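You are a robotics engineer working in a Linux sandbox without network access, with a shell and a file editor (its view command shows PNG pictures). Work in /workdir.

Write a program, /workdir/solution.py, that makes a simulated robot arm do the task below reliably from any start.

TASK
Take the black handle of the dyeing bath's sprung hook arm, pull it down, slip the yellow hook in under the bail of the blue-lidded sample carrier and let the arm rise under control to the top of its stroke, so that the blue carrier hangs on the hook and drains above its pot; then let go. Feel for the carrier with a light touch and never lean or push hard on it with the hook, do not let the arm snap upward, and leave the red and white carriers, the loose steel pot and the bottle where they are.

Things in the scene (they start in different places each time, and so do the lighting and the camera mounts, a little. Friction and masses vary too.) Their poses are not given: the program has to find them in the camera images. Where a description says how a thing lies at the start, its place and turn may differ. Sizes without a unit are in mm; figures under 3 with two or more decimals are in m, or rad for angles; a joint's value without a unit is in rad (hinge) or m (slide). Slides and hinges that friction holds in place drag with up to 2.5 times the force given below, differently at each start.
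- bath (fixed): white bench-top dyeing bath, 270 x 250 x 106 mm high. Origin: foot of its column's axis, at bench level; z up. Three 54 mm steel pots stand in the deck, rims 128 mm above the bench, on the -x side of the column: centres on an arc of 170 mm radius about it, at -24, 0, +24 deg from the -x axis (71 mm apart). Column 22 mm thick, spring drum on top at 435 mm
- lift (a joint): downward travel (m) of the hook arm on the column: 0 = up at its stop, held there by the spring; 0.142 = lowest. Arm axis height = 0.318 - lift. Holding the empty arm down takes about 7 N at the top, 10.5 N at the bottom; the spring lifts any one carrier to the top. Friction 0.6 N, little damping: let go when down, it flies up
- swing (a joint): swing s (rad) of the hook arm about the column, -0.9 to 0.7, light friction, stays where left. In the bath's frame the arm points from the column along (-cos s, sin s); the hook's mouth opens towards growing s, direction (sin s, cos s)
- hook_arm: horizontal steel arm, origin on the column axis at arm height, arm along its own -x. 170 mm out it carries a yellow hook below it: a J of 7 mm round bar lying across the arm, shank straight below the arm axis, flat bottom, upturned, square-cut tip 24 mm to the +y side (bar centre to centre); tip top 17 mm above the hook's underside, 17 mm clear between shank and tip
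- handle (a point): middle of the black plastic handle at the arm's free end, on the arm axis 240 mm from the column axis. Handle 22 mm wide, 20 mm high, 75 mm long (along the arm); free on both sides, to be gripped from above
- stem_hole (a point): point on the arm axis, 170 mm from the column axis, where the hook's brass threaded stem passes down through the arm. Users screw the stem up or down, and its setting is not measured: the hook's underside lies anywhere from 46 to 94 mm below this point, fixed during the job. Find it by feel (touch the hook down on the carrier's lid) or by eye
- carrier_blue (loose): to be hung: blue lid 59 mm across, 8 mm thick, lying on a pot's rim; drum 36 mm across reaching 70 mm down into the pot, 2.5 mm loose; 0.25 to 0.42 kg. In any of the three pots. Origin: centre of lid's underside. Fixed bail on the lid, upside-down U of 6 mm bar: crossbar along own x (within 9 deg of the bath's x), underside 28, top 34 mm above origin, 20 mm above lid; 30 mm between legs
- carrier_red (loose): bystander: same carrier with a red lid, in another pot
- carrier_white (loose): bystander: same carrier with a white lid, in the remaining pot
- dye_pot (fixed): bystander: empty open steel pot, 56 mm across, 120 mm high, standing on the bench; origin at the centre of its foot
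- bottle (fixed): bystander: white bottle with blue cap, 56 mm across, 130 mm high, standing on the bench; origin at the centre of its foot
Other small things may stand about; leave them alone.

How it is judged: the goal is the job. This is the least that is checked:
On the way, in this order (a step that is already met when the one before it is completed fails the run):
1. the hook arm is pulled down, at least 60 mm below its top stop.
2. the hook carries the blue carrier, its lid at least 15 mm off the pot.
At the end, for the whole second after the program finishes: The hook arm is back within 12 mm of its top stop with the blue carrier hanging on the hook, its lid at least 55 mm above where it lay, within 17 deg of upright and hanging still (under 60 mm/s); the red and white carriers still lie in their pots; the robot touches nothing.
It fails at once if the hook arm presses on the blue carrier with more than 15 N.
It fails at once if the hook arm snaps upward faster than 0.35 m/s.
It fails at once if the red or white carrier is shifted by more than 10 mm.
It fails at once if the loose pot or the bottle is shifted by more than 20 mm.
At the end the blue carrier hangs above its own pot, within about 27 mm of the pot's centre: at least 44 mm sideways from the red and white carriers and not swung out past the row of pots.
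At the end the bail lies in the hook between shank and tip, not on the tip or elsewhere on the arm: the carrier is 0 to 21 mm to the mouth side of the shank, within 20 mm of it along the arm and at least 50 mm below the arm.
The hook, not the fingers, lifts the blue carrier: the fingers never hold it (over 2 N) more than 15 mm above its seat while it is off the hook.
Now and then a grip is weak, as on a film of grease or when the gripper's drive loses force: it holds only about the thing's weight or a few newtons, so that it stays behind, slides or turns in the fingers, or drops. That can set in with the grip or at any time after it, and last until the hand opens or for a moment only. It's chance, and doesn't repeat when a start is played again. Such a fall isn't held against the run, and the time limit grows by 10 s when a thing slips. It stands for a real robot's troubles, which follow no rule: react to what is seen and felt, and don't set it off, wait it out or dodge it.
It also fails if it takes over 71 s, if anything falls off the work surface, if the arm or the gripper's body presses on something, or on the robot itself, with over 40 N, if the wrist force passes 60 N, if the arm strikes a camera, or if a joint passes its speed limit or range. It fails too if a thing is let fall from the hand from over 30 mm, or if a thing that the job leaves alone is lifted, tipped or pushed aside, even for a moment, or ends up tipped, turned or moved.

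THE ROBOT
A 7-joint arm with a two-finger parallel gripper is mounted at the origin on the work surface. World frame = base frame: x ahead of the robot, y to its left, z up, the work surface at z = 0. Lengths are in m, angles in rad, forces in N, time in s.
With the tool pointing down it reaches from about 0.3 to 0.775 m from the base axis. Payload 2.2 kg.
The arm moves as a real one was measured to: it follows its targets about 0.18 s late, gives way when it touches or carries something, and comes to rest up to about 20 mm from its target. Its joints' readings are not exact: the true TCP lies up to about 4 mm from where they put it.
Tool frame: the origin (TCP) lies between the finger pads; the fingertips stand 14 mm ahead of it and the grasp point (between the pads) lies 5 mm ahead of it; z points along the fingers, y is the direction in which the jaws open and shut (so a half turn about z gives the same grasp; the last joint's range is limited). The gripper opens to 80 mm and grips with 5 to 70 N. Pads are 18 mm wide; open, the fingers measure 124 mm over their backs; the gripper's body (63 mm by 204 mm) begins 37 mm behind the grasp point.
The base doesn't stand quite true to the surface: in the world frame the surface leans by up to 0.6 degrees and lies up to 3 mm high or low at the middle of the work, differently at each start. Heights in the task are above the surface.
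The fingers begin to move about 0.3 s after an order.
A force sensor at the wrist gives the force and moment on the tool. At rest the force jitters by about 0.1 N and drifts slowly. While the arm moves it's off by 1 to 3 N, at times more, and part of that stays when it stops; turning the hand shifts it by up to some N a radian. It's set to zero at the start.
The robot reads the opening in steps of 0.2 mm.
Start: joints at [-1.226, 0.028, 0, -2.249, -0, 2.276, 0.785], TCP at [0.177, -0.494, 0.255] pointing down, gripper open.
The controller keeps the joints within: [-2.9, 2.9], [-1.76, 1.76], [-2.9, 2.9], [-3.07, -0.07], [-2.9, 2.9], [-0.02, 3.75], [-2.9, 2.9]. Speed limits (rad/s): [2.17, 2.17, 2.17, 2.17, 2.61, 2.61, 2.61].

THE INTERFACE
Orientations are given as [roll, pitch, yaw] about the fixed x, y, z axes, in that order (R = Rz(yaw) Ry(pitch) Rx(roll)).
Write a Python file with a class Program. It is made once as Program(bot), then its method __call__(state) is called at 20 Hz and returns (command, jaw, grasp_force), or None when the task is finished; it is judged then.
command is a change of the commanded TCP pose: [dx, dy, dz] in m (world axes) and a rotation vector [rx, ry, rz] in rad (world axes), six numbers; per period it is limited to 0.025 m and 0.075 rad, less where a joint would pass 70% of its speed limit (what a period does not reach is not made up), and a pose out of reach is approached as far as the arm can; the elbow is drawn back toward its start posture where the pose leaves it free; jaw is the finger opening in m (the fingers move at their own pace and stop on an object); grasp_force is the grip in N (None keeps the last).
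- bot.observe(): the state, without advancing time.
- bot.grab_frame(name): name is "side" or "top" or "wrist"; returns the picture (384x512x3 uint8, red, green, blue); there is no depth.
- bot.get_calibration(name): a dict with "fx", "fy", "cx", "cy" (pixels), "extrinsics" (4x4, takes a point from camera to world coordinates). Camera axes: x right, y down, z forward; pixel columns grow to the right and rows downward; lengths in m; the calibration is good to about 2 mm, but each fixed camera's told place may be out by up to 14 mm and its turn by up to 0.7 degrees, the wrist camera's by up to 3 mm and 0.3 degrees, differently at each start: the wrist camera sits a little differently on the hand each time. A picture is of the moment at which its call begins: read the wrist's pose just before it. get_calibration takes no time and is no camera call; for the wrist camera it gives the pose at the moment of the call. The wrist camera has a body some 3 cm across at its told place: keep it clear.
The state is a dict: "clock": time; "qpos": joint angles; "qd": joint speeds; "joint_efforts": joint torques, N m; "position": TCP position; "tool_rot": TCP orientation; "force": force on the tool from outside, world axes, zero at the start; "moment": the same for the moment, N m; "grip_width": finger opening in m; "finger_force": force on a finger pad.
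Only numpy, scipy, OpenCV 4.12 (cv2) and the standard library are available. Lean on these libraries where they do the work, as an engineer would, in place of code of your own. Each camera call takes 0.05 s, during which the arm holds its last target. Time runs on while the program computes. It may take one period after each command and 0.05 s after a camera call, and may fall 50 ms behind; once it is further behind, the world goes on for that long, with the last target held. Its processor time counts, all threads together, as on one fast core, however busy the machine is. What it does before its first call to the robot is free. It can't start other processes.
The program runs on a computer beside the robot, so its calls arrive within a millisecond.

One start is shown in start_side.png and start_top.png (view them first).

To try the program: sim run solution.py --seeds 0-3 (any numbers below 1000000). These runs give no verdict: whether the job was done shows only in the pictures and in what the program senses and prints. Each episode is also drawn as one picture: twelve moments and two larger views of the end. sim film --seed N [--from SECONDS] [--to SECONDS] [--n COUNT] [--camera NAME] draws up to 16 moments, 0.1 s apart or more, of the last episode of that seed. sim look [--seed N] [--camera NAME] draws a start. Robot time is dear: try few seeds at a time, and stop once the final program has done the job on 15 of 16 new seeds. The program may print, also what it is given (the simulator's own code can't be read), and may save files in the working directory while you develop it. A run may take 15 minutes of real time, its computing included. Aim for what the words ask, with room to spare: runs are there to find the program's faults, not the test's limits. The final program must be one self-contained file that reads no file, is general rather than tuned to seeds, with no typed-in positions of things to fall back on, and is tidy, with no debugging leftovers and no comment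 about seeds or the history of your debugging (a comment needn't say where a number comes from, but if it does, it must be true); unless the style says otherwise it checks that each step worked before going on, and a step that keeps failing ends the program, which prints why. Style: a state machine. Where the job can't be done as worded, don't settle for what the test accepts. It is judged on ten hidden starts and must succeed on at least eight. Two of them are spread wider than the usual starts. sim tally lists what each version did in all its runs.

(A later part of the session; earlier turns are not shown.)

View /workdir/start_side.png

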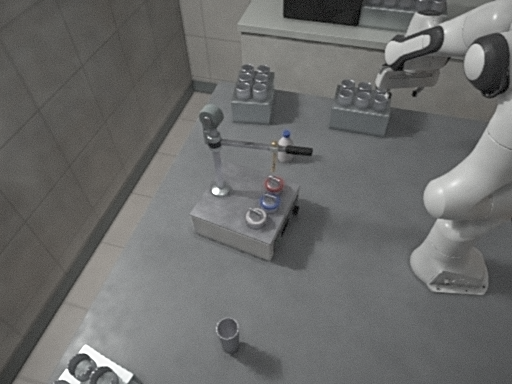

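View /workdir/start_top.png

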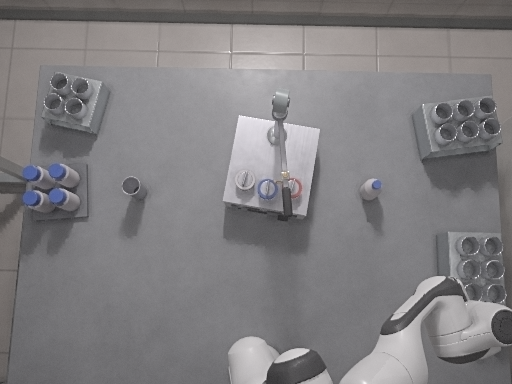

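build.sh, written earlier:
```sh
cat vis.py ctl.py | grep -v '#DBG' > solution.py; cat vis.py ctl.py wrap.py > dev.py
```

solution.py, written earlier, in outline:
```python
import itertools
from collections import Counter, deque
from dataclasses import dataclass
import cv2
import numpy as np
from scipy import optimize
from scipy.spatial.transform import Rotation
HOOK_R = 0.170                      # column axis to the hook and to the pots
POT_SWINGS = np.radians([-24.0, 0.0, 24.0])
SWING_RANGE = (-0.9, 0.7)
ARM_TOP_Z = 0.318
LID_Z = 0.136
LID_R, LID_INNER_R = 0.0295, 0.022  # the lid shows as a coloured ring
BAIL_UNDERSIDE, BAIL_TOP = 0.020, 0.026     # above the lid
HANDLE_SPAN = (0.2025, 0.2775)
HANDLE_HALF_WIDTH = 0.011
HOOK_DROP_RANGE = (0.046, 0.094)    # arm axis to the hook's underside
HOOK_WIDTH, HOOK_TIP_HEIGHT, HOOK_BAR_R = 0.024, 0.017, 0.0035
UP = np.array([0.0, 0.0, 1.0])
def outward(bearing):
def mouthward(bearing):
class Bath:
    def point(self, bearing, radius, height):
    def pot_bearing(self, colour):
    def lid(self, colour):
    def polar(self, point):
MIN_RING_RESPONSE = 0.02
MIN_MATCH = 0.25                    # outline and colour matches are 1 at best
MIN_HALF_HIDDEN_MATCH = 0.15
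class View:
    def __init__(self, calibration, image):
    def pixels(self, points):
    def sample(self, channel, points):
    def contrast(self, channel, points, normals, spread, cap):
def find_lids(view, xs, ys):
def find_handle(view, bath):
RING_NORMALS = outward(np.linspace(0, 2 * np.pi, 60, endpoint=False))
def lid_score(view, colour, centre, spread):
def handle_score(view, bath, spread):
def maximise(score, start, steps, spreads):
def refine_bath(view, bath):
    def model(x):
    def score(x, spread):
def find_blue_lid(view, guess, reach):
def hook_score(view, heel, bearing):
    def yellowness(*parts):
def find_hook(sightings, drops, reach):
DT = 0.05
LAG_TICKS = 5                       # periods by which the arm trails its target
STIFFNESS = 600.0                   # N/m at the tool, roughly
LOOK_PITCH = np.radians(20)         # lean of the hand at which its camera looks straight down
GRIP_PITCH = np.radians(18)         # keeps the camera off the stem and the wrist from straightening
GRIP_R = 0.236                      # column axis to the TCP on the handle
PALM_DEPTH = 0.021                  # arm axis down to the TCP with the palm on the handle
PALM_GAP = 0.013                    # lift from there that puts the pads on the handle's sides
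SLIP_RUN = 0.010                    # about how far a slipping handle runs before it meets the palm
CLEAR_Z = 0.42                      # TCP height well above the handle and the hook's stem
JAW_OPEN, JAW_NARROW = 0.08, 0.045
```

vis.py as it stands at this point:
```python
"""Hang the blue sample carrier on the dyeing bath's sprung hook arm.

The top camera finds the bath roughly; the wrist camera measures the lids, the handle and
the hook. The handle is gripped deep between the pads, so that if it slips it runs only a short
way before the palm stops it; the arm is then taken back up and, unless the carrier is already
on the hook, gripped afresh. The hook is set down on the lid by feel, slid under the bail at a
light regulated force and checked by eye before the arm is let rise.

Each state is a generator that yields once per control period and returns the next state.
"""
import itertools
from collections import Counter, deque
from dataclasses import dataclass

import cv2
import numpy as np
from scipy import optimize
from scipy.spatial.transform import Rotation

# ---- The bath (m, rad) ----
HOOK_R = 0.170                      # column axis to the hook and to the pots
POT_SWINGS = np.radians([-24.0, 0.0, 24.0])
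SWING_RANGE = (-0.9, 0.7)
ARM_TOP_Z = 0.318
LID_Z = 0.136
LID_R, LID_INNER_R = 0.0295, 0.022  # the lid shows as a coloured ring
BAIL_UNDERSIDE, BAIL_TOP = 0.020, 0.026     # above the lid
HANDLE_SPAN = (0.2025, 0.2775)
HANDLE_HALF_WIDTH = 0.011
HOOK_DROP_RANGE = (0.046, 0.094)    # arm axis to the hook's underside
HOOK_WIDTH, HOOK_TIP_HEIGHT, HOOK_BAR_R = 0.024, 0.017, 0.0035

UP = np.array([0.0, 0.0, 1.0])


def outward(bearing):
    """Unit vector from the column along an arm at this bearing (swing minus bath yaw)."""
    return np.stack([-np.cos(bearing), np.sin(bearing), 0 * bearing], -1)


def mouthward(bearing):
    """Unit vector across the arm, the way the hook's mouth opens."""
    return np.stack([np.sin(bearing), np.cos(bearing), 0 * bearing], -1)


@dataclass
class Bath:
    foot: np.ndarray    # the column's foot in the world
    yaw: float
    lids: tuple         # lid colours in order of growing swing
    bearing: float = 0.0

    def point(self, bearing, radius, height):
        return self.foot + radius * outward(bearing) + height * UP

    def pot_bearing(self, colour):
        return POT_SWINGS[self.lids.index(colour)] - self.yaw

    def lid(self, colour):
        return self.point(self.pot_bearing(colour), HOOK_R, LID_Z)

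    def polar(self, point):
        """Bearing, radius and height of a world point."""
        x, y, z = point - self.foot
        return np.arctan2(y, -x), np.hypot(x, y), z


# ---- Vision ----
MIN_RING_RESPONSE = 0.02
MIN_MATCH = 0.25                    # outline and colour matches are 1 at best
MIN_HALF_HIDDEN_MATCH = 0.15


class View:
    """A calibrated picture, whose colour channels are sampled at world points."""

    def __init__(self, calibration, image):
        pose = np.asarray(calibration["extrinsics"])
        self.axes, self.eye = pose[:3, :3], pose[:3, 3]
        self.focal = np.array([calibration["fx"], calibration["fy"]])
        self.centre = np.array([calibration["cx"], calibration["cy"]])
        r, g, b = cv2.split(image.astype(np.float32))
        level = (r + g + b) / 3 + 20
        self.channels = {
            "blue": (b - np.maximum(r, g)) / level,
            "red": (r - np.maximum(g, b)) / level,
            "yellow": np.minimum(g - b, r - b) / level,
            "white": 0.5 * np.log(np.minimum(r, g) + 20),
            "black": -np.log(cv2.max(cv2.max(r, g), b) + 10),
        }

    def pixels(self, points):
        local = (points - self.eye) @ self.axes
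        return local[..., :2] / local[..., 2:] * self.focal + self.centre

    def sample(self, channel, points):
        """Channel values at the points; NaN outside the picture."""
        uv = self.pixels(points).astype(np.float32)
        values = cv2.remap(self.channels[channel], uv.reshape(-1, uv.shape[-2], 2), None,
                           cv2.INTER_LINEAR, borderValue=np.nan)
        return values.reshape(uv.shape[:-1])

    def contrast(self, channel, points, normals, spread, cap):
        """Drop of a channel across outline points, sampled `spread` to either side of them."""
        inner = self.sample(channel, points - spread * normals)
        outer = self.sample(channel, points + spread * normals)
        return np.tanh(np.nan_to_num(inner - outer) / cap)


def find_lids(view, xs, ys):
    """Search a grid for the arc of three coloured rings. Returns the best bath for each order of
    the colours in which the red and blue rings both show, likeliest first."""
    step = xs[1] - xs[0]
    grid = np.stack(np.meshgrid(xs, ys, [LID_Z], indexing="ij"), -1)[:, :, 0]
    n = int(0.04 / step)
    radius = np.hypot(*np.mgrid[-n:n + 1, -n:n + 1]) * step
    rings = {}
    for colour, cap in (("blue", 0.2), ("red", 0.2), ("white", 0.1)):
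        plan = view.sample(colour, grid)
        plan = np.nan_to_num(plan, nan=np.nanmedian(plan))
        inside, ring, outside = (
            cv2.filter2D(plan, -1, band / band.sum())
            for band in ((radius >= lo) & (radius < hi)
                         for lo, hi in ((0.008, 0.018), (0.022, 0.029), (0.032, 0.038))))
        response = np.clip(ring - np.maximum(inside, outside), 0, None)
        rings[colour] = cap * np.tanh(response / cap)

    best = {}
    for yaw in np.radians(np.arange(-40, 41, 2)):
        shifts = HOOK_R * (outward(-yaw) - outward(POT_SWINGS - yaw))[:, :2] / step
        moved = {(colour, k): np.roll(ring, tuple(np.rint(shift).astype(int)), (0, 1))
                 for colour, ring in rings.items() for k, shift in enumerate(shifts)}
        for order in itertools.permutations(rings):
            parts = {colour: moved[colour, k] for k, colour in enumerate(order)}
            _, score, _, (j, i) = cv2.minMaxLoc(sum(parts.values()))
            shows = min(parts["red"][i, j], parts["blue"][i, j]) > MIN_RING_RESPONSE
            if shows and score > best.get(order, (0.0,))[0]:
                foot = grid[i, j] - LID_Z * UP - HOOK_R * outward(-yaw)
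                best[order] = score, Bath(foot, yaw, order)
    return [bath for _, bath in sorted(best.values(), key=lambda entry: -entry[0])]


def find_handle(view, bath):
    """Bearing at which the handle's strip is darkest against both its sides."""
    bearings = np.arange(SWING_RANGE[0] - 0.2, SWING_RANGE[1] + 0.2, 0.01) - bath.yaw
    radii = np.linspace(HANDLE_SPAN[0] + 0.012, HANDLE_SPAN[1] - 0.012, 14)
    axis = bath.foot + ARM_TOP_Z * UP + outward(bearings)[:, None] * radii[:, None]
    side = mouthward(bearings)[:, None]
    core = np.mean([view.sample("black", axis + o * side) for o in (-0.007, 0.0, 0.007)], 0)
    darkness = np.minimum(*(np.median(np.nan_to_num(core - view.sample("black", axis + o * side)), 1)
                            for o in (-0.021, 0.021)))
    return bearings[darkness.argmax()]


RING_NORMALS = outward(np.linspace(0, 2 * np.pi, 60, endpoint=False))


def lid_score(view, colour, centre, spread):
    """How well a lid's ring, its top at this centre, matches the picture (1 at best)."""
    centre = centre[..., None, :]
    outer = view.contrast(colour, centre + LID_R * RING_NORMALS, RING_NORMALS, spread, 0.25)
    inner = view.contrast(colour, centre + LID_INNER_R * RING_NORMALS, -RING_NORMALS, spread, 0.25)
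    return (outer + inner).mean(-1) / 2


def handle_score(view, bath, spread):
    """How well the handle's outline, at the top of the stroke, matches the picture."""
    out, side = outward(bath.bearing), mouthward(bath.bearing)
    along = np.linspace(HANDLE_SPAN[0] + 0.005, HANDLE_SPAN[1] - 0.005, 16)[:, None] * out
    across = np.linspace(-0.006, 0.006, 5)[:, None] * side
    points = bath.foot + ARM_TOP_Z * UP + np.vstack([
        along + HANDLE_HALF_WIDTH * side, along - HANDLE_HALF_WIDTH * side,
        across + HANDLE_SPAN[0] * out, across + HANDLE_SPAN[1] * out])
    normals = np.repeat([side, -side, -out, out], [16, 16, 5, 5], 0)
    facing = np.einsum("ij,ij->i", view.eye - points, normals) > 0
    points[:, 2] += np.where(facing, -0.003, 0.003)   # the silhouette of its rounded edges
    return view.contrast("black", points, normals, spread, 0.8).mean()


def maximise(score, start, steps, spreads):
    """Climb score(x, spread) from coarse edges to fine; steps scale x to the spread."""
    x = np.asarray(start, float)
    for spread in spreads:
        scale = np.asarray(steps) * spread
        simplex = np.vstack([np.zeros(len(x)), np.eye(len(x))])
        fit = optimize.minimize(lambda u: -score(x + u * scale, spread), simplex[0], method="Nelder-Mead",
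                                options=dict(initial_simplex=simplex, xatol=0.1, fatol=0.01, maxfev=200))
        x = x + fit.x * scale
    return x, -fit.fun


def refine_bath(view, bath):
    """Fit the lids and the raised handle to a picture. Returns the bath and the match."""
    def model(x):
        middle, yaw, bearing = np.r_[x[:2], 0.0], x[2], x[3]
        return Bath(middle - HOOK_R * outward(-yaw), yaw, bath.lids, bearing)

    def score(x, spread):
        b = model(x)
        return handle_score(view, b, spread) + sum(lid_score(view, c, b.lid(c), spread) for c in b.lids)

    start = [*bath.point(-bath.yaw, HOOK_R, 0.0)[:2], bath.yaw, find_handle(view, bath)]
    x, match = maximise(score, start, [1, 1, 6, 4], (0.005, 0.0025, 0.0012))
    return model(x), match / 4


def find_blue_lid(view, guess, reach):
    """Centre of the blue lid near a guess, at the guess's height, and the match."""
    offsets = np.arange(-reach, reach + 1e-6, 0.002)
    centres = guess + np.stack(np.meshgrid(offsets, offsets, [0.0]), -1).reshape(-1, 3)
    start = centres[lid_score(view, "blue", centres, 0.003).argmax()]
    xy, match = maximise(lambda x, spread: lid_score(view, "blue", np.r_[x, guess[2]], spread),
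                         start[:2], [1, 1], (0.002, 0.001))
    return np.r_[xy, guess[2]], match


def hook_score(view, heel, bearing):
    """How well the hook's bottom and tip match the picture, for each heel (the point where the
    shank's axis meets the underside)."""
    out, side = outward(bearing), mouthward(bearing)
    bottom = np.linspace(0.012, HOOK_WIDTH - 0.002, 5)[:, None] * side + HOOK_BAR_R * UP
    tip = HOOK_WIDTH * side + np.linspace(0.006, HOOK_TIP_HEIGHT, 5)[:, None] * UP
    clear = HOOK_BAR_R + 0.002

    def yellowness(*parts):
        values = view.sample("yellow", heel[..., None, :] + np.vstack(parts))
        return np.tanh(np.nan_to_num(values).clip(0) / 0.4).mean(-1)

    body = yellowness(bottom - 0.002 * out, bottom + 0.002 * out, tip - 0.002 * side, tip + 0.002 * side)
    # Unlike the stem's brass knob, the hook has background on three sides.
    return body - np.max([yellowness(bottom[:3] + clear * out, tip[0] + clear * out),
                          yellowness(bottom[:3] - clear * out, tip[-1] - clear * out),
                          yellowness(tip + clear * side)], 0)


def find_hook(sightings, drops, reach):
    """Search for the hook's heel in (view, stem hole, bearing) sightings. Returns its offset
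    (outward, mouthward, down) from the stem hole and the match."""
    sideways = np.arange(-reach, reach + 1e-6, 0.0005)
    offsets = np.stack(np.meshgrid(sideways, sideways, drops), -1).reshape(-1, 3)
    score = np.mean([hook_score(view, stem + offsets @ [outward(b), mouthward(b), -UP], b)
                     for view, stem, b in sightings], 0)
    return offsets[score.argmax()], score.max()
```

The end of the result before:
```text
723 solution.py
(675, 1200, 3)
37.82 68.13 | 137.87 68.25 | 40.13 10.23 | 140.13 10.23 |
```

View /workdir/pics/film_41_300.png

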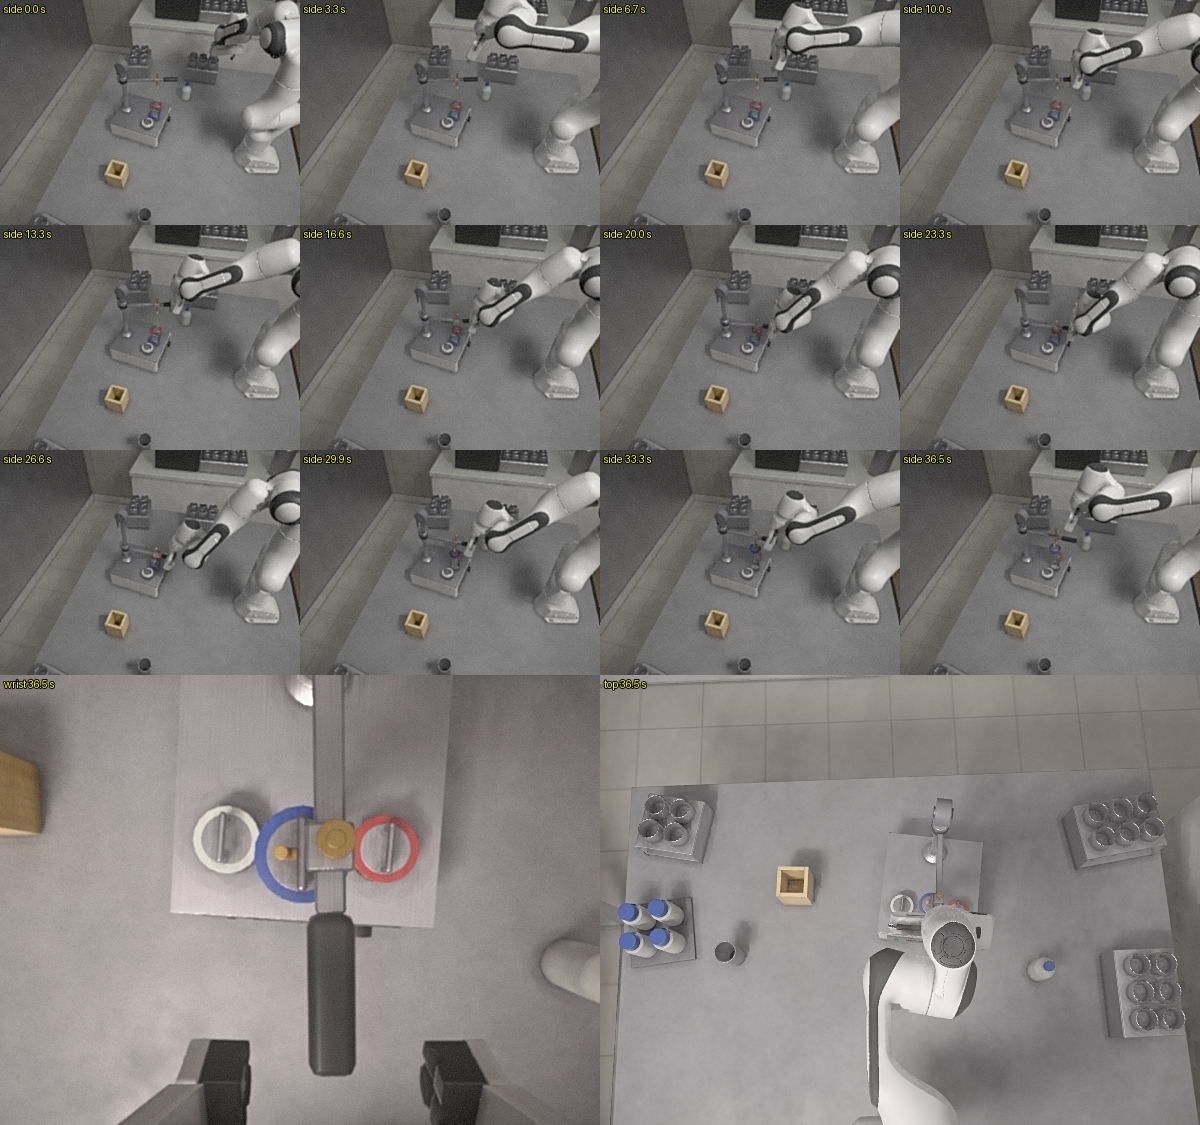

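```bash
cd /workdir; cat > still.py <<'E'
import cv2,numpy as np,sys
im=cv2.imread(sys.argv[1]).astype(int); h,w=225,300; c=[]
for i in range(im.shape[0]//h):
  for j in range(im.shape[1]//w):
    t=im[i*h:(i+1)*h,j*w:(j+1)*w][20:160,90:200]; b=np.clip(t[...,0]-t[...,1:].max(2)-15,0,None)
    if b.sum(): y,x=np.mgrid[:140,:110]; c.append([(b*x).sum()/b.sum(),(b*y).sum()/b.sum()])
print(len(c),'frames, lid centroid range px',np.ptp(c,axis=0).round(2))
E
python3 still.py b.png; sim run solution.py --seeds 304-309 | grep -v drawn
```

```text
12 frames, lid centroid range px [0.06 0.13]
seed 304: ran (40.24 s, 0.69 s of it while the program computed)
  peaks (forces smoothed over 0.04 s; joint_speed as a share of its limit): {'wrist_N': 12.82, 'joint_speed': 0.5}
  printed:
    gauge: the hook is not seen below the arm; trying again
    The blue carrier hangs on the hook.
seed 305: ran (35.34 s, 0.34 s of it while the program computed)
  peaks (forces smoothed over 0.04 s; joint_speed as a share of its limit): {'wrist_N': 13.29, 'joint_speed': 0.44}
  printed:
    The blue carrier hangs on the hook.
seed 306: ran (37.64 s, 0.24 s of it while the program computed)
  peaks (forces smoothed over 0.04 s; joint_speed as a share of its limit): {'wrist_N': 14.97, 'joint_speed': 0.31}
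  printed:
    The blue carrier hangs on the hook.
seed 307: ran (33.39 s, 0.19 s of it while the program computed)
  peaks (forces smoothed over 0.04 s; joint_speed as a share of its limit): {'wrist_N': 14.1, 'joint_speed': 0.42}
  printed:
    The blue carrier hangs on the hook.
seed 308: ran (37.92 s, 0.17 s of it while the program computed)
  peaks (forces smoothed over 0.04 s; joint_speed as a share of its limit): {'wrist_N': 13.68, 'joint_speed': 0.43}
  printed:
    The blue carrier hangs on the hook.
seed 309: ran (36.43 s, 0.28 s of it while the program computed)
  peaks (forces smoothed over 0.04 s; joint_speed as a share of its limit): {'wrist_N': 15.72, 'joint_speed': 0.31}
  printed:
    The blue carrier hangs on the hook.
6 run
```

```bash
cd /workdir; cat dev.py - > p1.py <<'E'

def _stop(self):
    yield
    return None
_P.grasp=_stop
E
sim run p1.py --seeds 304 | grep -v drawn; cat > t.py <<'E'
import pickle,glob,os
from solution import *
np.set_printoptions(precision=2,suppress=True,linewidth=200)
ims=[]
for f in sorted(glob.glob('logs/*'),key=os.path.getmtime):
    log,pics=pickle.load(open(f,'rb')); vs=[View(*p[1:3]) for p in pics[1:4]]
    x,y,_=log[30]['foot']
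    b=max((refine_bath(vs[0],b) for b in find_lids(vs[0],x-.17+np.arange(-.16,.16,.002),y+np.arange(-.22,.22,.002))[:2]),key=lambda t:t[1])[0]; S=[]
    for v in vs[1:]:
        b,_=refine_bath(v,b); S.append((v,b.point(b.bearing,.17,.318),b.bearing))
    o,m=find_hook(S,np.linspace(.046,.094,49),.003); o2,m2=find_hook(S,np.linspace(.046,.094,49),.006)
    print(f,o*1e3,'%.2f'%m,o2*1e3,'%.2f'%m2,[round(float(hook_score(v,s+o@[outward(a),mouthward(a),-UP],a)),2) if 0 else round(float(hook_score(v,(s+o@[outward(a),mouthward(a),-UP])[None],a)[0]),2) for v,s,a in S],'cam lat',[round(1e3*(v.eye-s)@mouthward(a)) for v,s,a in S])
    if m<.35: ims.append(np.hstack([cv2.resize(p[2][0:220,170:390,::-1],None,fx=3,fy=3,interpolation=cv2.INTER_CUBIC) for p in pics[2:4]]))
cv2.imwrite('a.png',np.vstack(ims))
E
python3 t.py
```

View /workdir/a.png

```text
seed 304: ran (13.85 s, 0.55 s of it while the program computed)
  peaks (forces smoothed over 0.04 s; joint_speed as a share of its limit): {'wrist_N': 2.21, 'joint_speed': 0.53}
  printed:
    log 48488333
    survey [(np.float64(0.4448383152484894), ('red', 'white', 'blue'))]
    gauge 0.3305762708187103 Bath(foot=array([ 0.6743, -0.0271,  0.    ]), yaw=np.float64(0.036179675348002344), lids=('red', 'white', 'blue'), bearing=np.float64(-0.4929669716866393))
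    gauge 0.5425636172294617 Bath(foot=array([ 0.6758, -0.0215,  0.    ]), yaw=np.float64(0.037897396461915187), lids=('red', 'white', 'blue'), bearing=np.float64(-0.29315201755907866))
    hook 0.046 -0.060995396
    gauge: the hook is not seen below the arm; trying again
    survey [(np.float64(0.42755118012428284), ('red', 'white', 'blue'))]
    gauge 0.4060092866420746 Bath(foot=array([ 0.6748, -0.0274,  0.    ]), yaw=np.float64(0.03302774342455472), lids=('red', 'white', 'blue'), bearing=np.float64(-0.29030246218448647))
    gauge 0.5025218725204468 Bath(foot=array([ 0.6761, -0.0222,  0.    ]), yaw=np.float64(0.032876684044509503), lids=('red', 'white', 'blue'), bearing=np.float64(-0.29201125468741296))
    hook 0.079 0.54043937
1 run
logs/22522337.pkl [ 0.5  1.5 77. ] 0.67 [ 0.5  1.5 77. ] 0.67 [0.66, 0.67] cam lat [16, 13]
logs/24624485.pkl [-2.   0.5 54. ] 0.54 [-2.   0.5 54. ] 0.54 [0.54, 0.54] cam lat [17, 13]
logs/29609236.pkl [ 2.  -0.5 67. ] 0.54 [ 2.  -0.5 67. ] 0.54 [0.54, 0.54] cam lat [18, 12]
logs/30265472.pkl [ 2.  0. 83.] 0.54 [ 2.  0. 83.] 0.54 [0.53, 0.55] cam lat [22, 12]
logs/31926355.pkl [-1.5  0.  52. ] 0.55 [-1.5  0.  52. ] 0.55 [0.54, 0.55] cam lat [17, 13]
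logs/33676901.pkl [ 2.5 -0.5 66. ] 0.54 [ 2.5 -0.5 66. ] 0.54 [0.55, 0.54] cam lat [18, 12]
logs/34435490.pkl [ 1.5  1.  78. ] 0.52 [ 1.5  1.  78. ] 0.52 [0.52, 0.52] cam lat [15, 12]
logs/35258417.pkl [ 1.5  0.  55. ] 0.60 [ 1.5  0.  55. ] 0.60 [0.56, 0.63] cam lat [19, 16]
logs/37434741.pkl [ 2.5 -0.5 65. ] 0.54 [ 2.5 -0.5 65. ] 0.54 [0.54, 0.53] cam lat [17, 12]
logs/38171434.pkl [ 1.5  0.  56. ] 0.60 [ 1.5  0.  56. ] 0.60 [0.57, 0.63] cam lat [19, 16]
logs/39072918.pkl [ 2.  -0.5 76. ] 0.29 [ 2.  -0.5 76. ] 0.29 [0.06, 0.53] cam lat [-5, 30]
logs/40639387.pkl [ 1.   1.5 81. ] 0.51 [ 1.   1.5 81. ] 0.51 [0.56, 0.46] cam lat [18, 11]
logs/40645116.pkl [ 2.5  0.  65. ] 0.36 [ 2.5  0.  65. ] 0.36 [0.55, 0.18] cam lat [16, 7]
logs/40638729.pkl [ 2.5 -0.5 68. ] 0.56 [ 2.5 -0.5 68. ] 0.56 [0.54, 0.58] cam lat [18, 12]
logs/40638495.pkl [-1.5  0.5 58. ] 0.53 [-1.5  0.5 58. ] 0.53 [0.49, 0.58] cam lat [17, 14]
logs/41416900.pkl [ 1.5  0.  63. ] 0.58 [ 1.5  0.  63. ] 0.58 [0.56, 0.6] cam lat [17, 11]
logs/41525527.pkl [-1.5  0.5 80. ] 0.54 [-1.5  0.5 80. ] 0.54 [0.51, 0.57] cam lat [16, 14]
logs/42894396.pkl [ 1.5  0.  68. ] 0.56 [ 1.5  0.  68. ] 0.56 [0.54, 0.59] cam lat [16, 14]
logs/44286838.pkl [ 1.   1.5 81. ] 0.51 [ 1.   1.5 81. ] 0.51 [0.56, 0.46] cam lat [18, 12]
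logs/48488333.pkl [-0.5  3.  46. ] -0.06 [-1.  6. 46.] 0.02 [0.0, -0.13] cam lat [66, -27]
```

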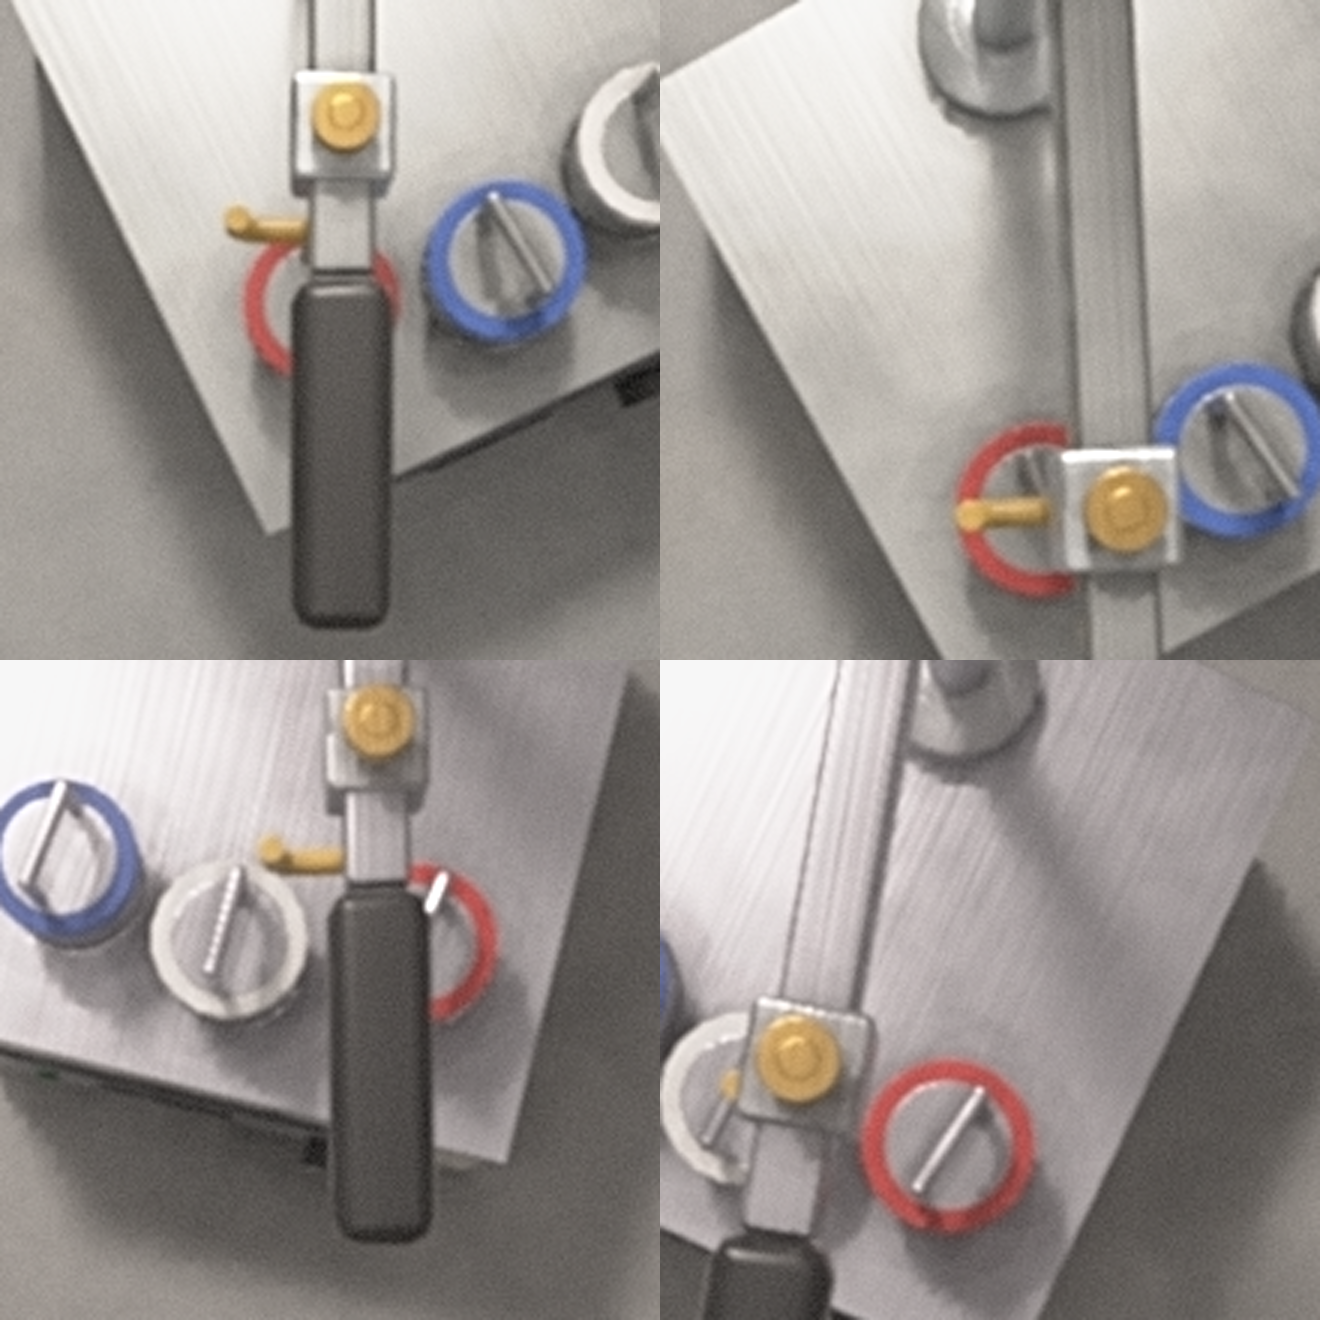

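```bash
cd /workdir; python3 - <<'E'
s=open('vis.py').read()
i=s.index("def find_handle"); j=s.index("RING_NORMALS =")
s=s[:i]+s[j:]
i=s.index("def refine_bath"); j=s.index("def find_blue_lid")
s=s[:i]+'''def refine_bath(view, bath):
    """Fit the lids, scan the swing for the raised handle, then fit them together. Returns the
    bath and the poorer of the two matches."""
    def model(x, y, yaw, bearing=0.0):
        return Bath(np.array([x, y, 0.0]) - HOOK_R * outward(-yaw), yaw, bath.lids, bearing)

    def lids_score(x, spread):
        return sum(lid_score(view, colour, model(*x).lid(colour), spread) for colour in bath.lids)

    def whole_score(x, spread):
        return lids_score(x, spread) + handle_score(view, model(*x), spread)

    start = [*bath.point(-bath.yaw, HOOK_R, 0.0)[:2], bath.yaw]
    row, _ = maximise(lids_score, start, [1, 1, 6], (0.005, 0.0025))
    bearings = np.arange(SWING_RANGE[0] - 0.3, SWING_RANGE[1] + 0.3, 0.008) - row[2]
    bearing = max(bearings, key=lambda b: handle_score(view, model(*row, b), 0.003))
    x, _ = maximise(whole_score, [*row, bearing], [1, 1, 6, 4], (0.0025, 0.0015))
    return model(*x), min(lids_score(x, 0.0015) / 3, handle_score(view, model(*x), 0.0015))


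'''+s[j:]
s=s.replace("MIN_MATCH = 0.25 ","MIN_MATCH = 0.20 ")
open('vis.py','w').write(s)
E
sh build.sh; cat > t.py <<'E'
import pickle,glob,os,time
from solution import *
np.set_printoptions(precision=2,suppress=True,linewidth=200)
for f in sorted(glob.glob('logs/*'),key=os.path.getmtime)+sorted(glob.glob('d2/*'))+sorted(glob.glob('d1/*')):
    log,pics=pickle.load(open(f,'rb')); vs=[View(*p[1:3]) for p in pics if p[0]=='wrist' and (p[4] in('survey','gauge') or f[0]=='d')]
    b=find_lids(View(*pics[0][1:3]),np.arange(0.25, 0.8, 0.003), np.arange(-0.45, 0.45, 0.003))[0]; x,y,_=b.point(-b.yaw,.17,0)
    t=time.process_time()
    b,m=max((refine_bath(vs[0],b) for b in find_lids(vs[0],x+np.arange(-.16,.16,.002),y+np.arange(-.22,.22,.002))[:2]),key=lambda t:t[1]); S=[]; r=['%.3f %.2f/%.2f'%(b.bearing,m,handle_score(vs[0],b,.0015))]; t=time.process_time()-t
    for v in vs[1:]:
        b,m=refine_bath(v,b); S.append((v,b.point(b.bearing,.17,.318),b.bearing)); r.append('%.3f %.2f/%.2f'%(b.bearing,m,handle_score(v,b,.0015)))
    o,m=find_hook(S[:2],np.linspace(.046,.094,49),.003)
    print(f[:13],' | '.join(r),o*1e3,'%.2f'%m,'t %.1f'%t)
E
python3 t.py
```

```text
logs/22522337 0.165 0.53/0.53 | 0.166 0.49/0.49 | 0.153 0.63/0.65 [ 1.5  1.  73. ] 0.67 t 0.7
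logs/24624485 -0.525 0.39/0.39 | -0.524 0.43/0.43 | -0.529 0.47/0.47 [-2.5  0.5 56. ] 0.54 t 0.4
logs/29609236 -0.093 0.52/0.63 | -0.088 0.59/0.59 | -0.104 0.56/0.79 [ 2.  -0.5 67. ] 0.54 t 0.6
logs/30265472 0.359 0.61/0.61 | 0.348 0.65/0.68 | 0.345 0.67/0.71 [ 1.5  0.5 85. ] 0.54 t 0.4
logs/31926355 -0.526 0.39/0.39 | -0.523 0.42/0.42 | -0.533 0.48/0.48 [-1.5  0.5 53. ] 0.54 t 0.5
logs/33676901 -0.093 0.52/0.63 | -0.088 0.58/0.58 | -0.105 0.54/0.79 [ 2.  -0.5 68. ] 0.54 t 0.9
logs/34435490 0.329 0.57/0.61 | 0.324 0.57/0.64 | 0.318 0.60/0.76 [ 1.  1. 81.] 0.52 t 1.0
logs/35258417 0.730 0.62/0.62 | 0.712 0.50/0.66 | 0.707 0.51/0.77 [ 1.5  0.  56. ] 0.60 t 0.6
logs/37434741 -0.096 0.52/0.65 | -0.085 0.58/0.59 | -0.106 0.54/0.81 [ 2.5 -0.5 65. ] 0.54 t 1.0
logs/38171434 0.730 0.62/0.62 | 0.712 0.51/0.66 | 0.708 0.51/0.77 [ 1.5  0.  56. ] 0.59 t 0.4
logs/39072918 0.624 0.63/0.63 | 0.606 0.58/0.62 | 0.602 0.60/0.60 | -0.061 0.57/0.59 | -0.050 0.44/0.44 | -0.058 0.47/0.47 [ 2.  -0.5 79. ] 0.50 t 0.8
logs/40639387 -0.117 0.49/0.49 | -0.115 0.47/0.47 | -0.126 0.53/0.53 [ 1.   1.5 81. ] 0.51 t 0.7
logs/40645116 0.183 0.61/0.71 | 0.177 0.63/0.77 | 0.176 0.66/0.74 [ 1.5  0.  68. ] 0.56 t 0.6
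logs/40638729 -0.263 0.64/0.77 | -0.255 0.53/0.53 | -0.277 0.55/0.75 [ 3.  -0.5 66. ] 0.56 t 0.8
logs/40638495 -0.299 0.53/0.63 | -0.295 0.49/0.57 | -0.294 0.53/0.53 [-1.5  0.  58. ] 0.54 t 0.4
logs/41416900 -0.122 0.55/0.62 | -0.126 0.46/0.46 | -0.136 0.57/0.63 [ 1.5 -0.5 69. ] 0.58 t 0.4
logs/41525527 -0.029 0.56/0.59 | -0.022 0.53/0.53 | -0.020 0.46/0.46 [-1.5  0.5 80. ] 0.55 t 0.6
logs/42894396 0.184 0.61/0.72 | 0.177 0.63/0.78 | 0.176 0.66/0.74 [ 1.5  0.  68. ] 0.56 t 0.6
logs/44286838 -0.118 0.49/0.49 | -0.117 0.47/0.47 | -0.126 0.53/0.53 [ 1.   1.5 81. ] 0.51 t 1.1
logs/48488333 -0.291 0.37/0.37 | -0.290 0.37/0.37 | -0.293 0.51/0.51 | -0.288 0.41/0.41 | -0.292 0.38/0.38 | -0.292 0.49/0.49 [-3.   0.5 80. ] 0.16 t 0.4
d2/1799222038 0.162 0.44/0.44 | 0.154 0.60/0.60 [ 2.5  0.5 66. ] 0.68 t 0.6
d2/1799222038 -0.186 0.58/0.58 | -0.187 0.59/0.59 [ 0.5  0.  63. ] 0.62 t 0.6
d2/1799222039 0.723 0.60/0.60 | 0.712 0.46/0.46 [ 1. -3. 94.] 0.05 t 0.5
d2/1799222040 0.135 0.37/0.39 | 0.131 0.38/0.68 [ 0.  2. 93.] 0.61 t 1.0
d2/1799222054 0.325 0.52/0.52 | 0.320 0.60/0.64 [ 0.5  1.5 92. ] 0.56 t 1.1
d2/1799222056 -0.033 0.53/0.56 | -0.032 0.57/0.62 [ 2.5  0.  61. ] 0.67 t 0.8
d1/1799221897 -0.537 0.52/0.52 | -0.538 0.50/0.50 | -0.535 0.37/0.37 [-2.5  1.  47. ] 0.62 t 0.5
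d1/1799221898 0.348 0.61/0.73 | 0.348 0.61/0.74 | 0.342 0.53/0.53 [ 0.  2. 68.] 0.64 t 1.1
d1/1799221901 0.457 0.62/0.62 | 0.454 0.59/0.59 | 0.448 0.52/0.52 [ 3.  0. 48.] 0.59 t 0.6
```

```bash
cd /workdir; md5sum solution.py; sim run solution.py --seeds 400-407 | grep -v -e drawn -e printed
```

```text
d7495bde8b89a988ed3342030420409c  solution.py
seed 400: ran (37.11 s, 0.41 s of it while the program computed)
  peaks (forces smoothed over 0.04 s; joint_speed as a share of its limit): {'wrist_N': 16.95, 'joint_speed': 0.42}
    The blue carrier hangs on the hook.
seed 401: ran (35.65 s, 0.35 s of it while the program computed)
  peaks (forces smoothed over 0.04 s; joint_speed as a share of its limit): {'wrist_N': 14.05, 'joint_speed': 0.31}
    The blue carrier hangs on the hook.
seed 402: ran (34.88 s, 0.47 s of it while the program computed)
  peaks (forces smoothed over 0.04 s; joint_speed as a share of its limit): {'wrist_N': 13.55, 'joint_speed': 0.4}
    The blue carrier hangs on the hook.
seed 403: ran (40.23 s, 0.72 s of it while the program computed)
  peaks (forces smoothed over 0.04 s; joint_speed as a share of its limit): {'wrist_N': 14.78, 'joint_speed': 0.31}
    The blue carrier hangs on the hook.
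seed 404: ran (37.44 s, 0.59 s of it while the program computed)
  peaks (forces smoothed over 0.04 s; joint_speed as a share of its limit): {'wrist_N': 13.22, 'joint_speed': 0.45}
    The blue carrier hangs on the hook.
seed 405: ran (36.63 s, 0.33 s of it while the program computed)
  peaks (forces smoothed over 0.04 s; joint_speed as a share of its limit): {'wrist_N': 13.46, 'joint_speed': 0.32}
    The blue carrier hangs on the hook.
seed 406: ran (34.61 s, 0.41 s of it while the program computed)
  peaks (forces smoothed over 0.04 s; joint_speed as a share of its limit): {'wrist_N': 13.44, 'joint_speed': 0.35}
    The blue carrier hangs on the hook.
seed 407: ran (33.07 s, 0.47 s of it while the program computed)
  peaks (forces smoothed over 0.04 s; joint_speed as a share of its limit): {'wrist_N': 12.81, 'joint_speed': 0.38}
    The blue carrier hangs on the hook.
8 run
```

```bash
cd /workdir; sim run solution.py --seeds 408-415 | grep -v -e drawn -e printed; python3 - <<'E'
import cv2,glob,numpy as np
ims=[cv2.putText(cv2.imread(glob.glob('pics/film_*_%d.png'%s)[0])[695:1000,130:560].copy(),str(s),(5,20),0,.7,(0,255,0),2) for s in range(400,416)]
cv2.imwrite('a.png',np.vstack([np.hstack(ims[i:i+4]) for i in range(0,16,4)]))
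ims=[cv2.resize(np.hstack([(im:=cv2.imread(glob.glob('pics/film_*_%d.png'%s)[0]))[0:225,30:260],im[450:675,930:1160]]),None,fx=1,fy=1) for s in range(400,416)]
cv2.imwrite('b.png',np.vstack([np.hstack(ims[i:i+4]) for i in range(0,16,4)]))
E
sim tally; md5sum solution.py
```

View /workdir/a.png

View /workdir/b.png

```text
seed 408: ran (35.74 s, 0.59 s of it while the program computed)
  peaks (forces smoothed over 0.04 s; joint_speed as a share of its limit): {'wrist_N': 13.78, 'joint_speed': 0.42}
    The blue carrier hangs on the hook.
seed 409: ran (36.57 s, 0.47 s of it while the program computed)
  peaks (forces smoothed over 0.04 s; joint_speed as a share of its limit): {'wrist_N': 13.78, 'joint_speed': 0.31}
    The blue carrier hangs on the hook.
seed 410: ran (34.86 s, 0.41 s of it while the program computed)
  peaks (forces smoothed over 0.04 s; joint_speed as a share of its limit): {'wrist_N': 13.58, 'joint_speed': 0.36}
    The blue carrier hangs on the hook.
seed 411: ran (36.05 s, 0.4 s of it while the program computed)
  peaks (forces smoothed over 0.04 s; joint_speed as a share of its limit): {'wrist_N': 13.83, 'joint_speed': 0.4}
    The blue carrier hangs on the hook.
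seed 412: ran (37.47 s, 0.27 s of it while the program computed)
  peaks (forces smoothed over 0.04 s; joint_speed as a share of its limit): {'wrist_N': 13.34, 'joint_speed': 0.38}
    The blue carrier hangs on the hook.
seed 413: ran (37.04 s, 0.49 s of it while the program computed)
  peaks (forces smoothed over 0.04 s; joint_speed as a share of its limit): {'wrist_N': 13.56, 'joint_speed': 0.38}
    The blue carrier hangs on the hook.
seed 414: ran (34.61 s, 0.36 s of it while the program computed)
  peaks (forces smoothed over 0.04 s; joint_speed as a share of its limit): {'wrist_N': 15.33, 'joint_speed': 0.39}
    The blue carrier hangs on the hook.
seed 415: ran (41.65 s, 0.35 s of it while the program computed)
  peaks (forces smoothed over 0.04 s; joint_speed as a share of its limit): {'wrist_N': 15.7, 'joint_speed': 0.37}
    The blue carrier hangs on the hook.
8 run
versions 1-3: 17 runs
version 4, dev.py: 1 runs, on seeds 5; peak wrist force 19 N, highest fall 0 mm, largest shift of a thing to be left alone 0 mm
version 5, dev.py: 1 runs, on seeds 1; peak wrist force 17 N, highest fall 0 mm, largest shift of a thing to be left alone 0 mm
version 6, dev.py: 3 runs, on seeds 100,145,154; peak wrist force 27 N, highest fall 0 mm, largest shift of a thing to be left alone 0 mm
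version 7, p1.py: 1 runs, on seeds 1; peak wrist force 5 N, highest fall 0 mm, largest shift of a thing to be left alone 0 mm
version 8, dev.py: 3 runs, on seeds 4,100,145; peak wrist force 17 N, highest fall 0 mm, largest shift of a thing to be left alone 0 mm
version 9, dev.py: 3 runs, on seeds 4,145,159; peak wrist force 18 N, highest fall 0 mm, largest shift of a thing to be left alone 0 mm
version 10, dev.py: 6 runs, on seeds 200-205; peak wrist force 14 N, highest fall 0 mm, largest shift of a thing to be left alone 0 mm
version 11, f1.py: 1 runs, on seeds 200; peak wrist force 16 N, highest fall 0 mm, largest shift of a thing to be left alone 0 mm
version 12, f2.py: 1 runs, on seeds 202; peak wrist force 14 N, highest fall 0 mm, largest shift of a thing to be left alone 0 mm
version 13, solution.py: 10 runs, on seeds 300-309; peak wrist force 18 N, highest fall 0 mm, largest shift of a thing to be left alone 0 mm
version 14, p1.py: 1 runs, on seeds 304; peak wrist force 2 N, highest fall 0 mm, largest shift of a thing to be left alone 0 mm
version 15, solution.py as it stands: 16 runs, on seeds 400-415; peak wrist force 17 N, highest fall 0 mm, largest shift of a thing to be left alone 0 mm
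d7495bde8b89a988ed3342030420409c  solution.py
```

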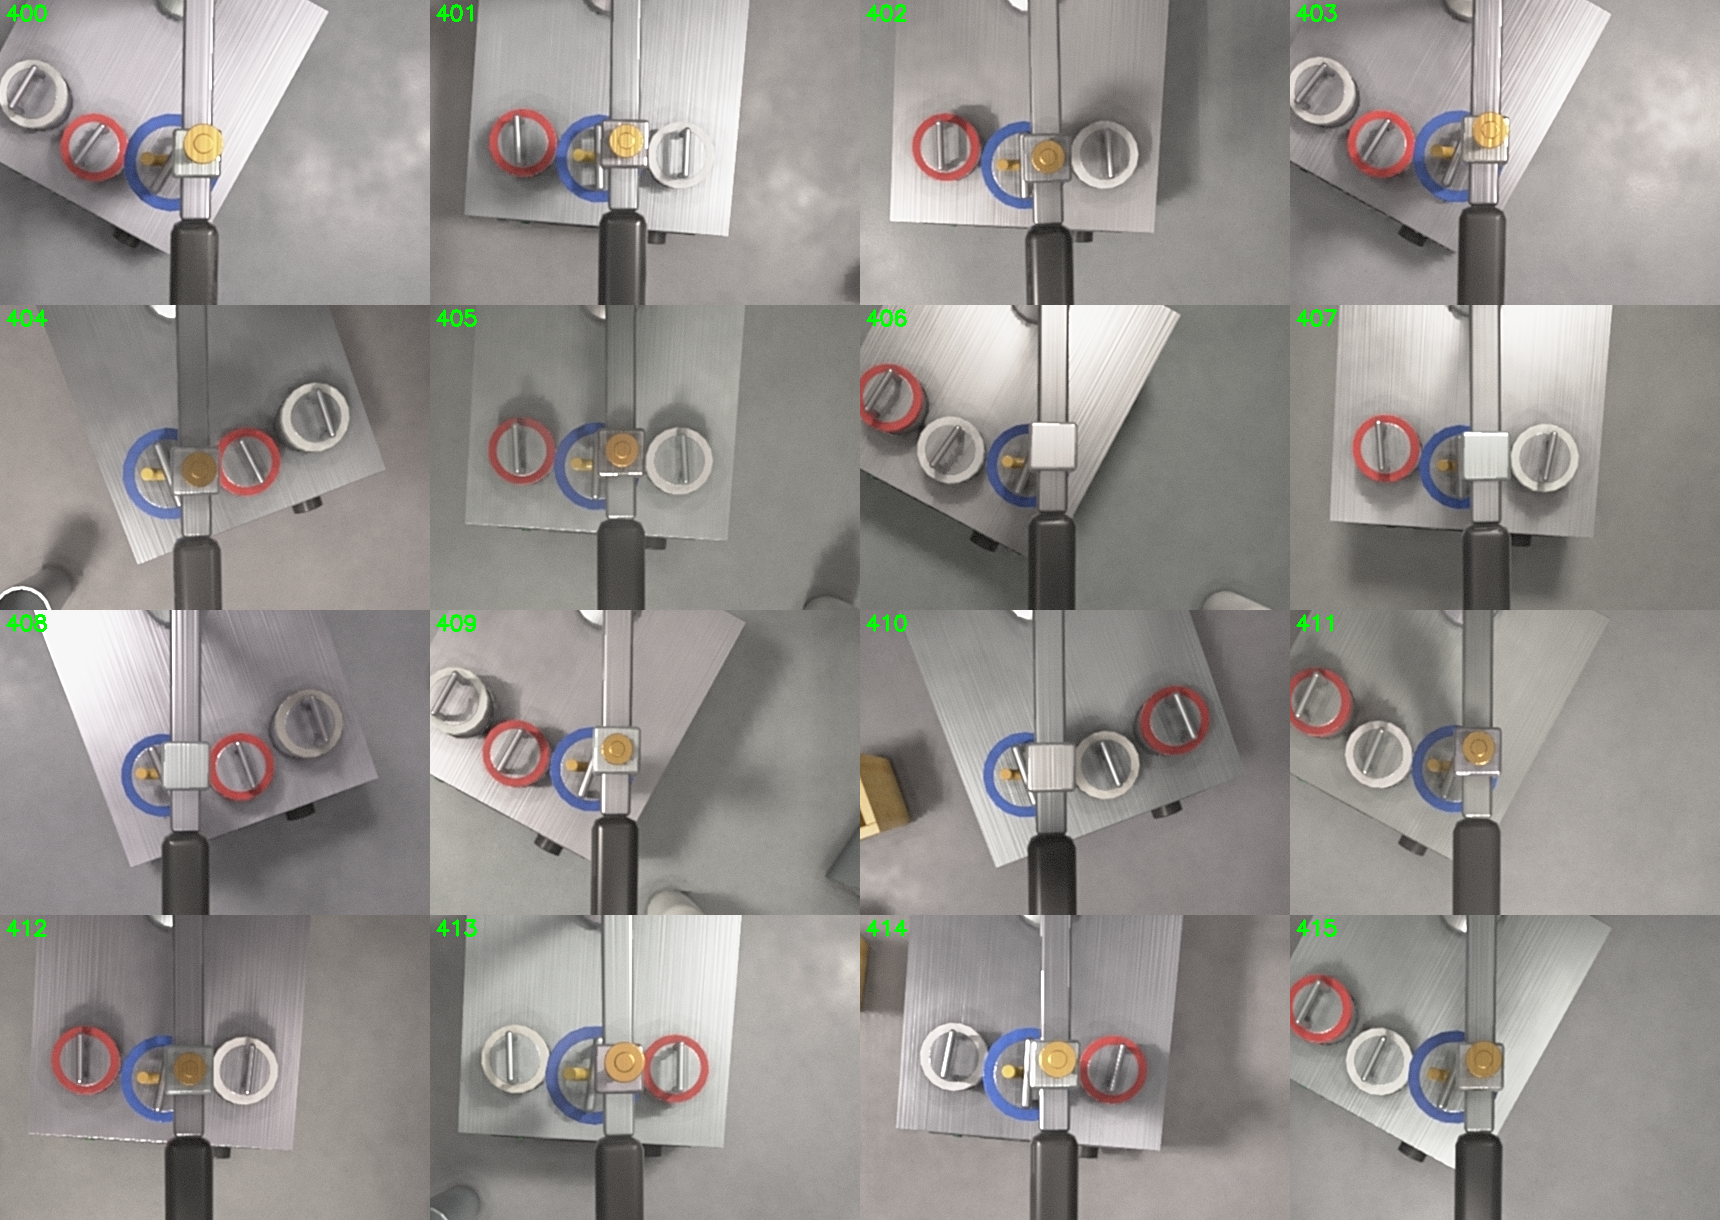

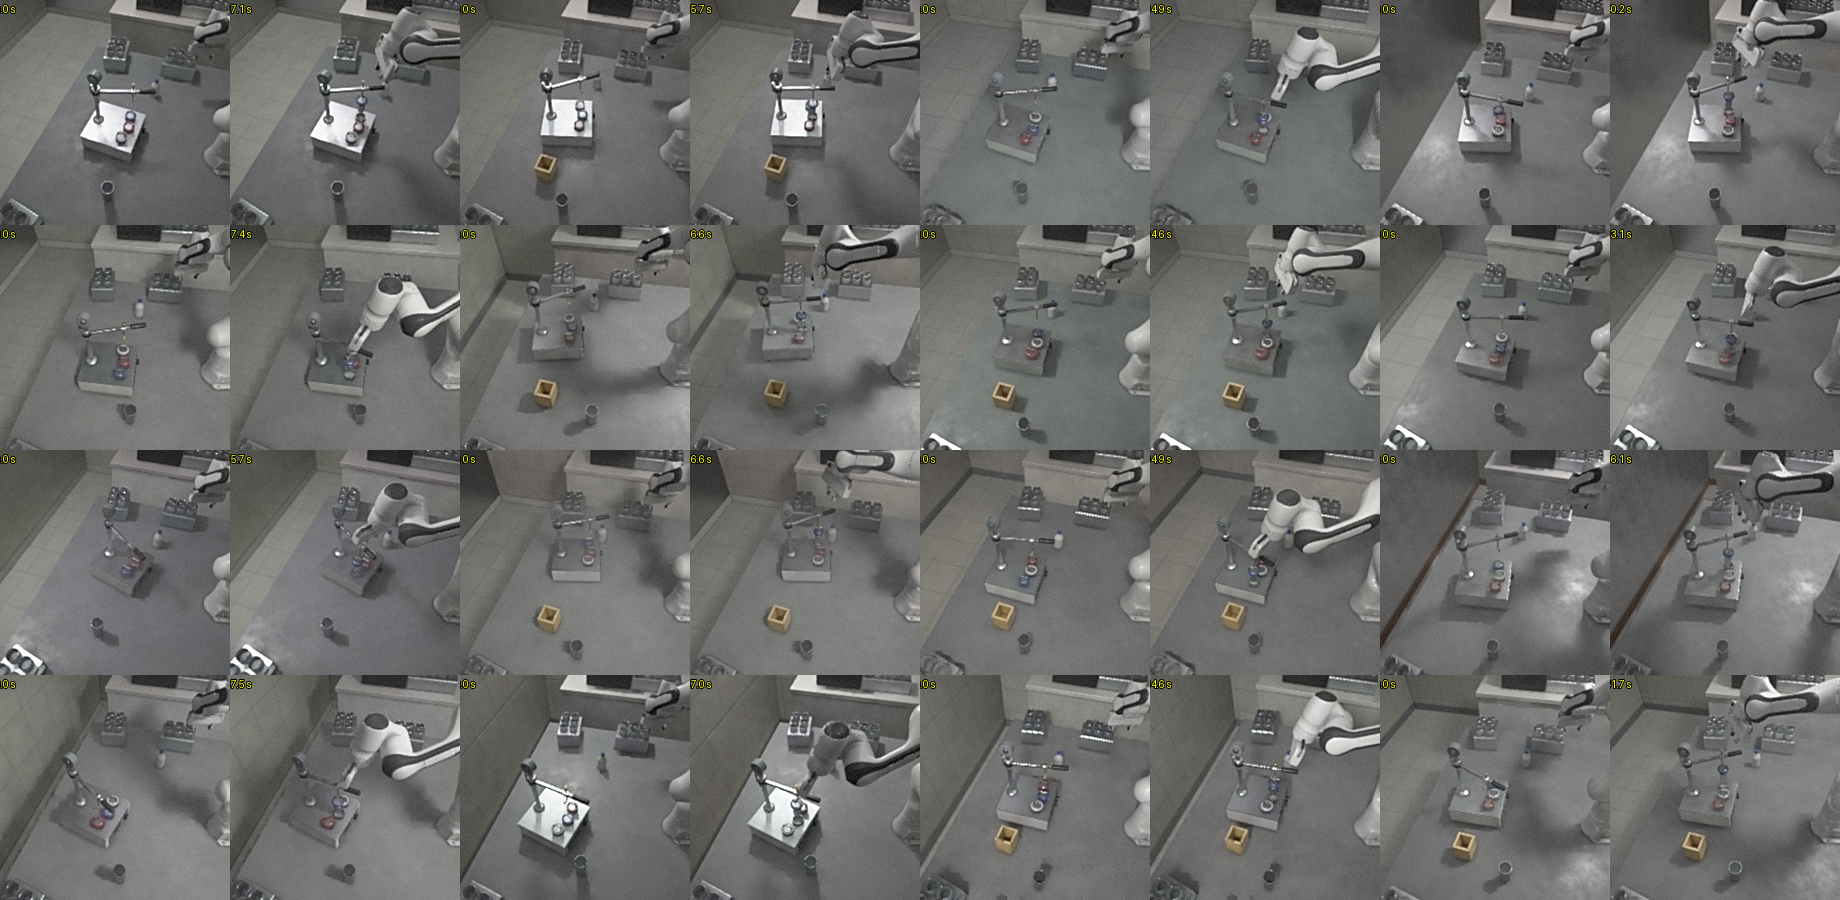

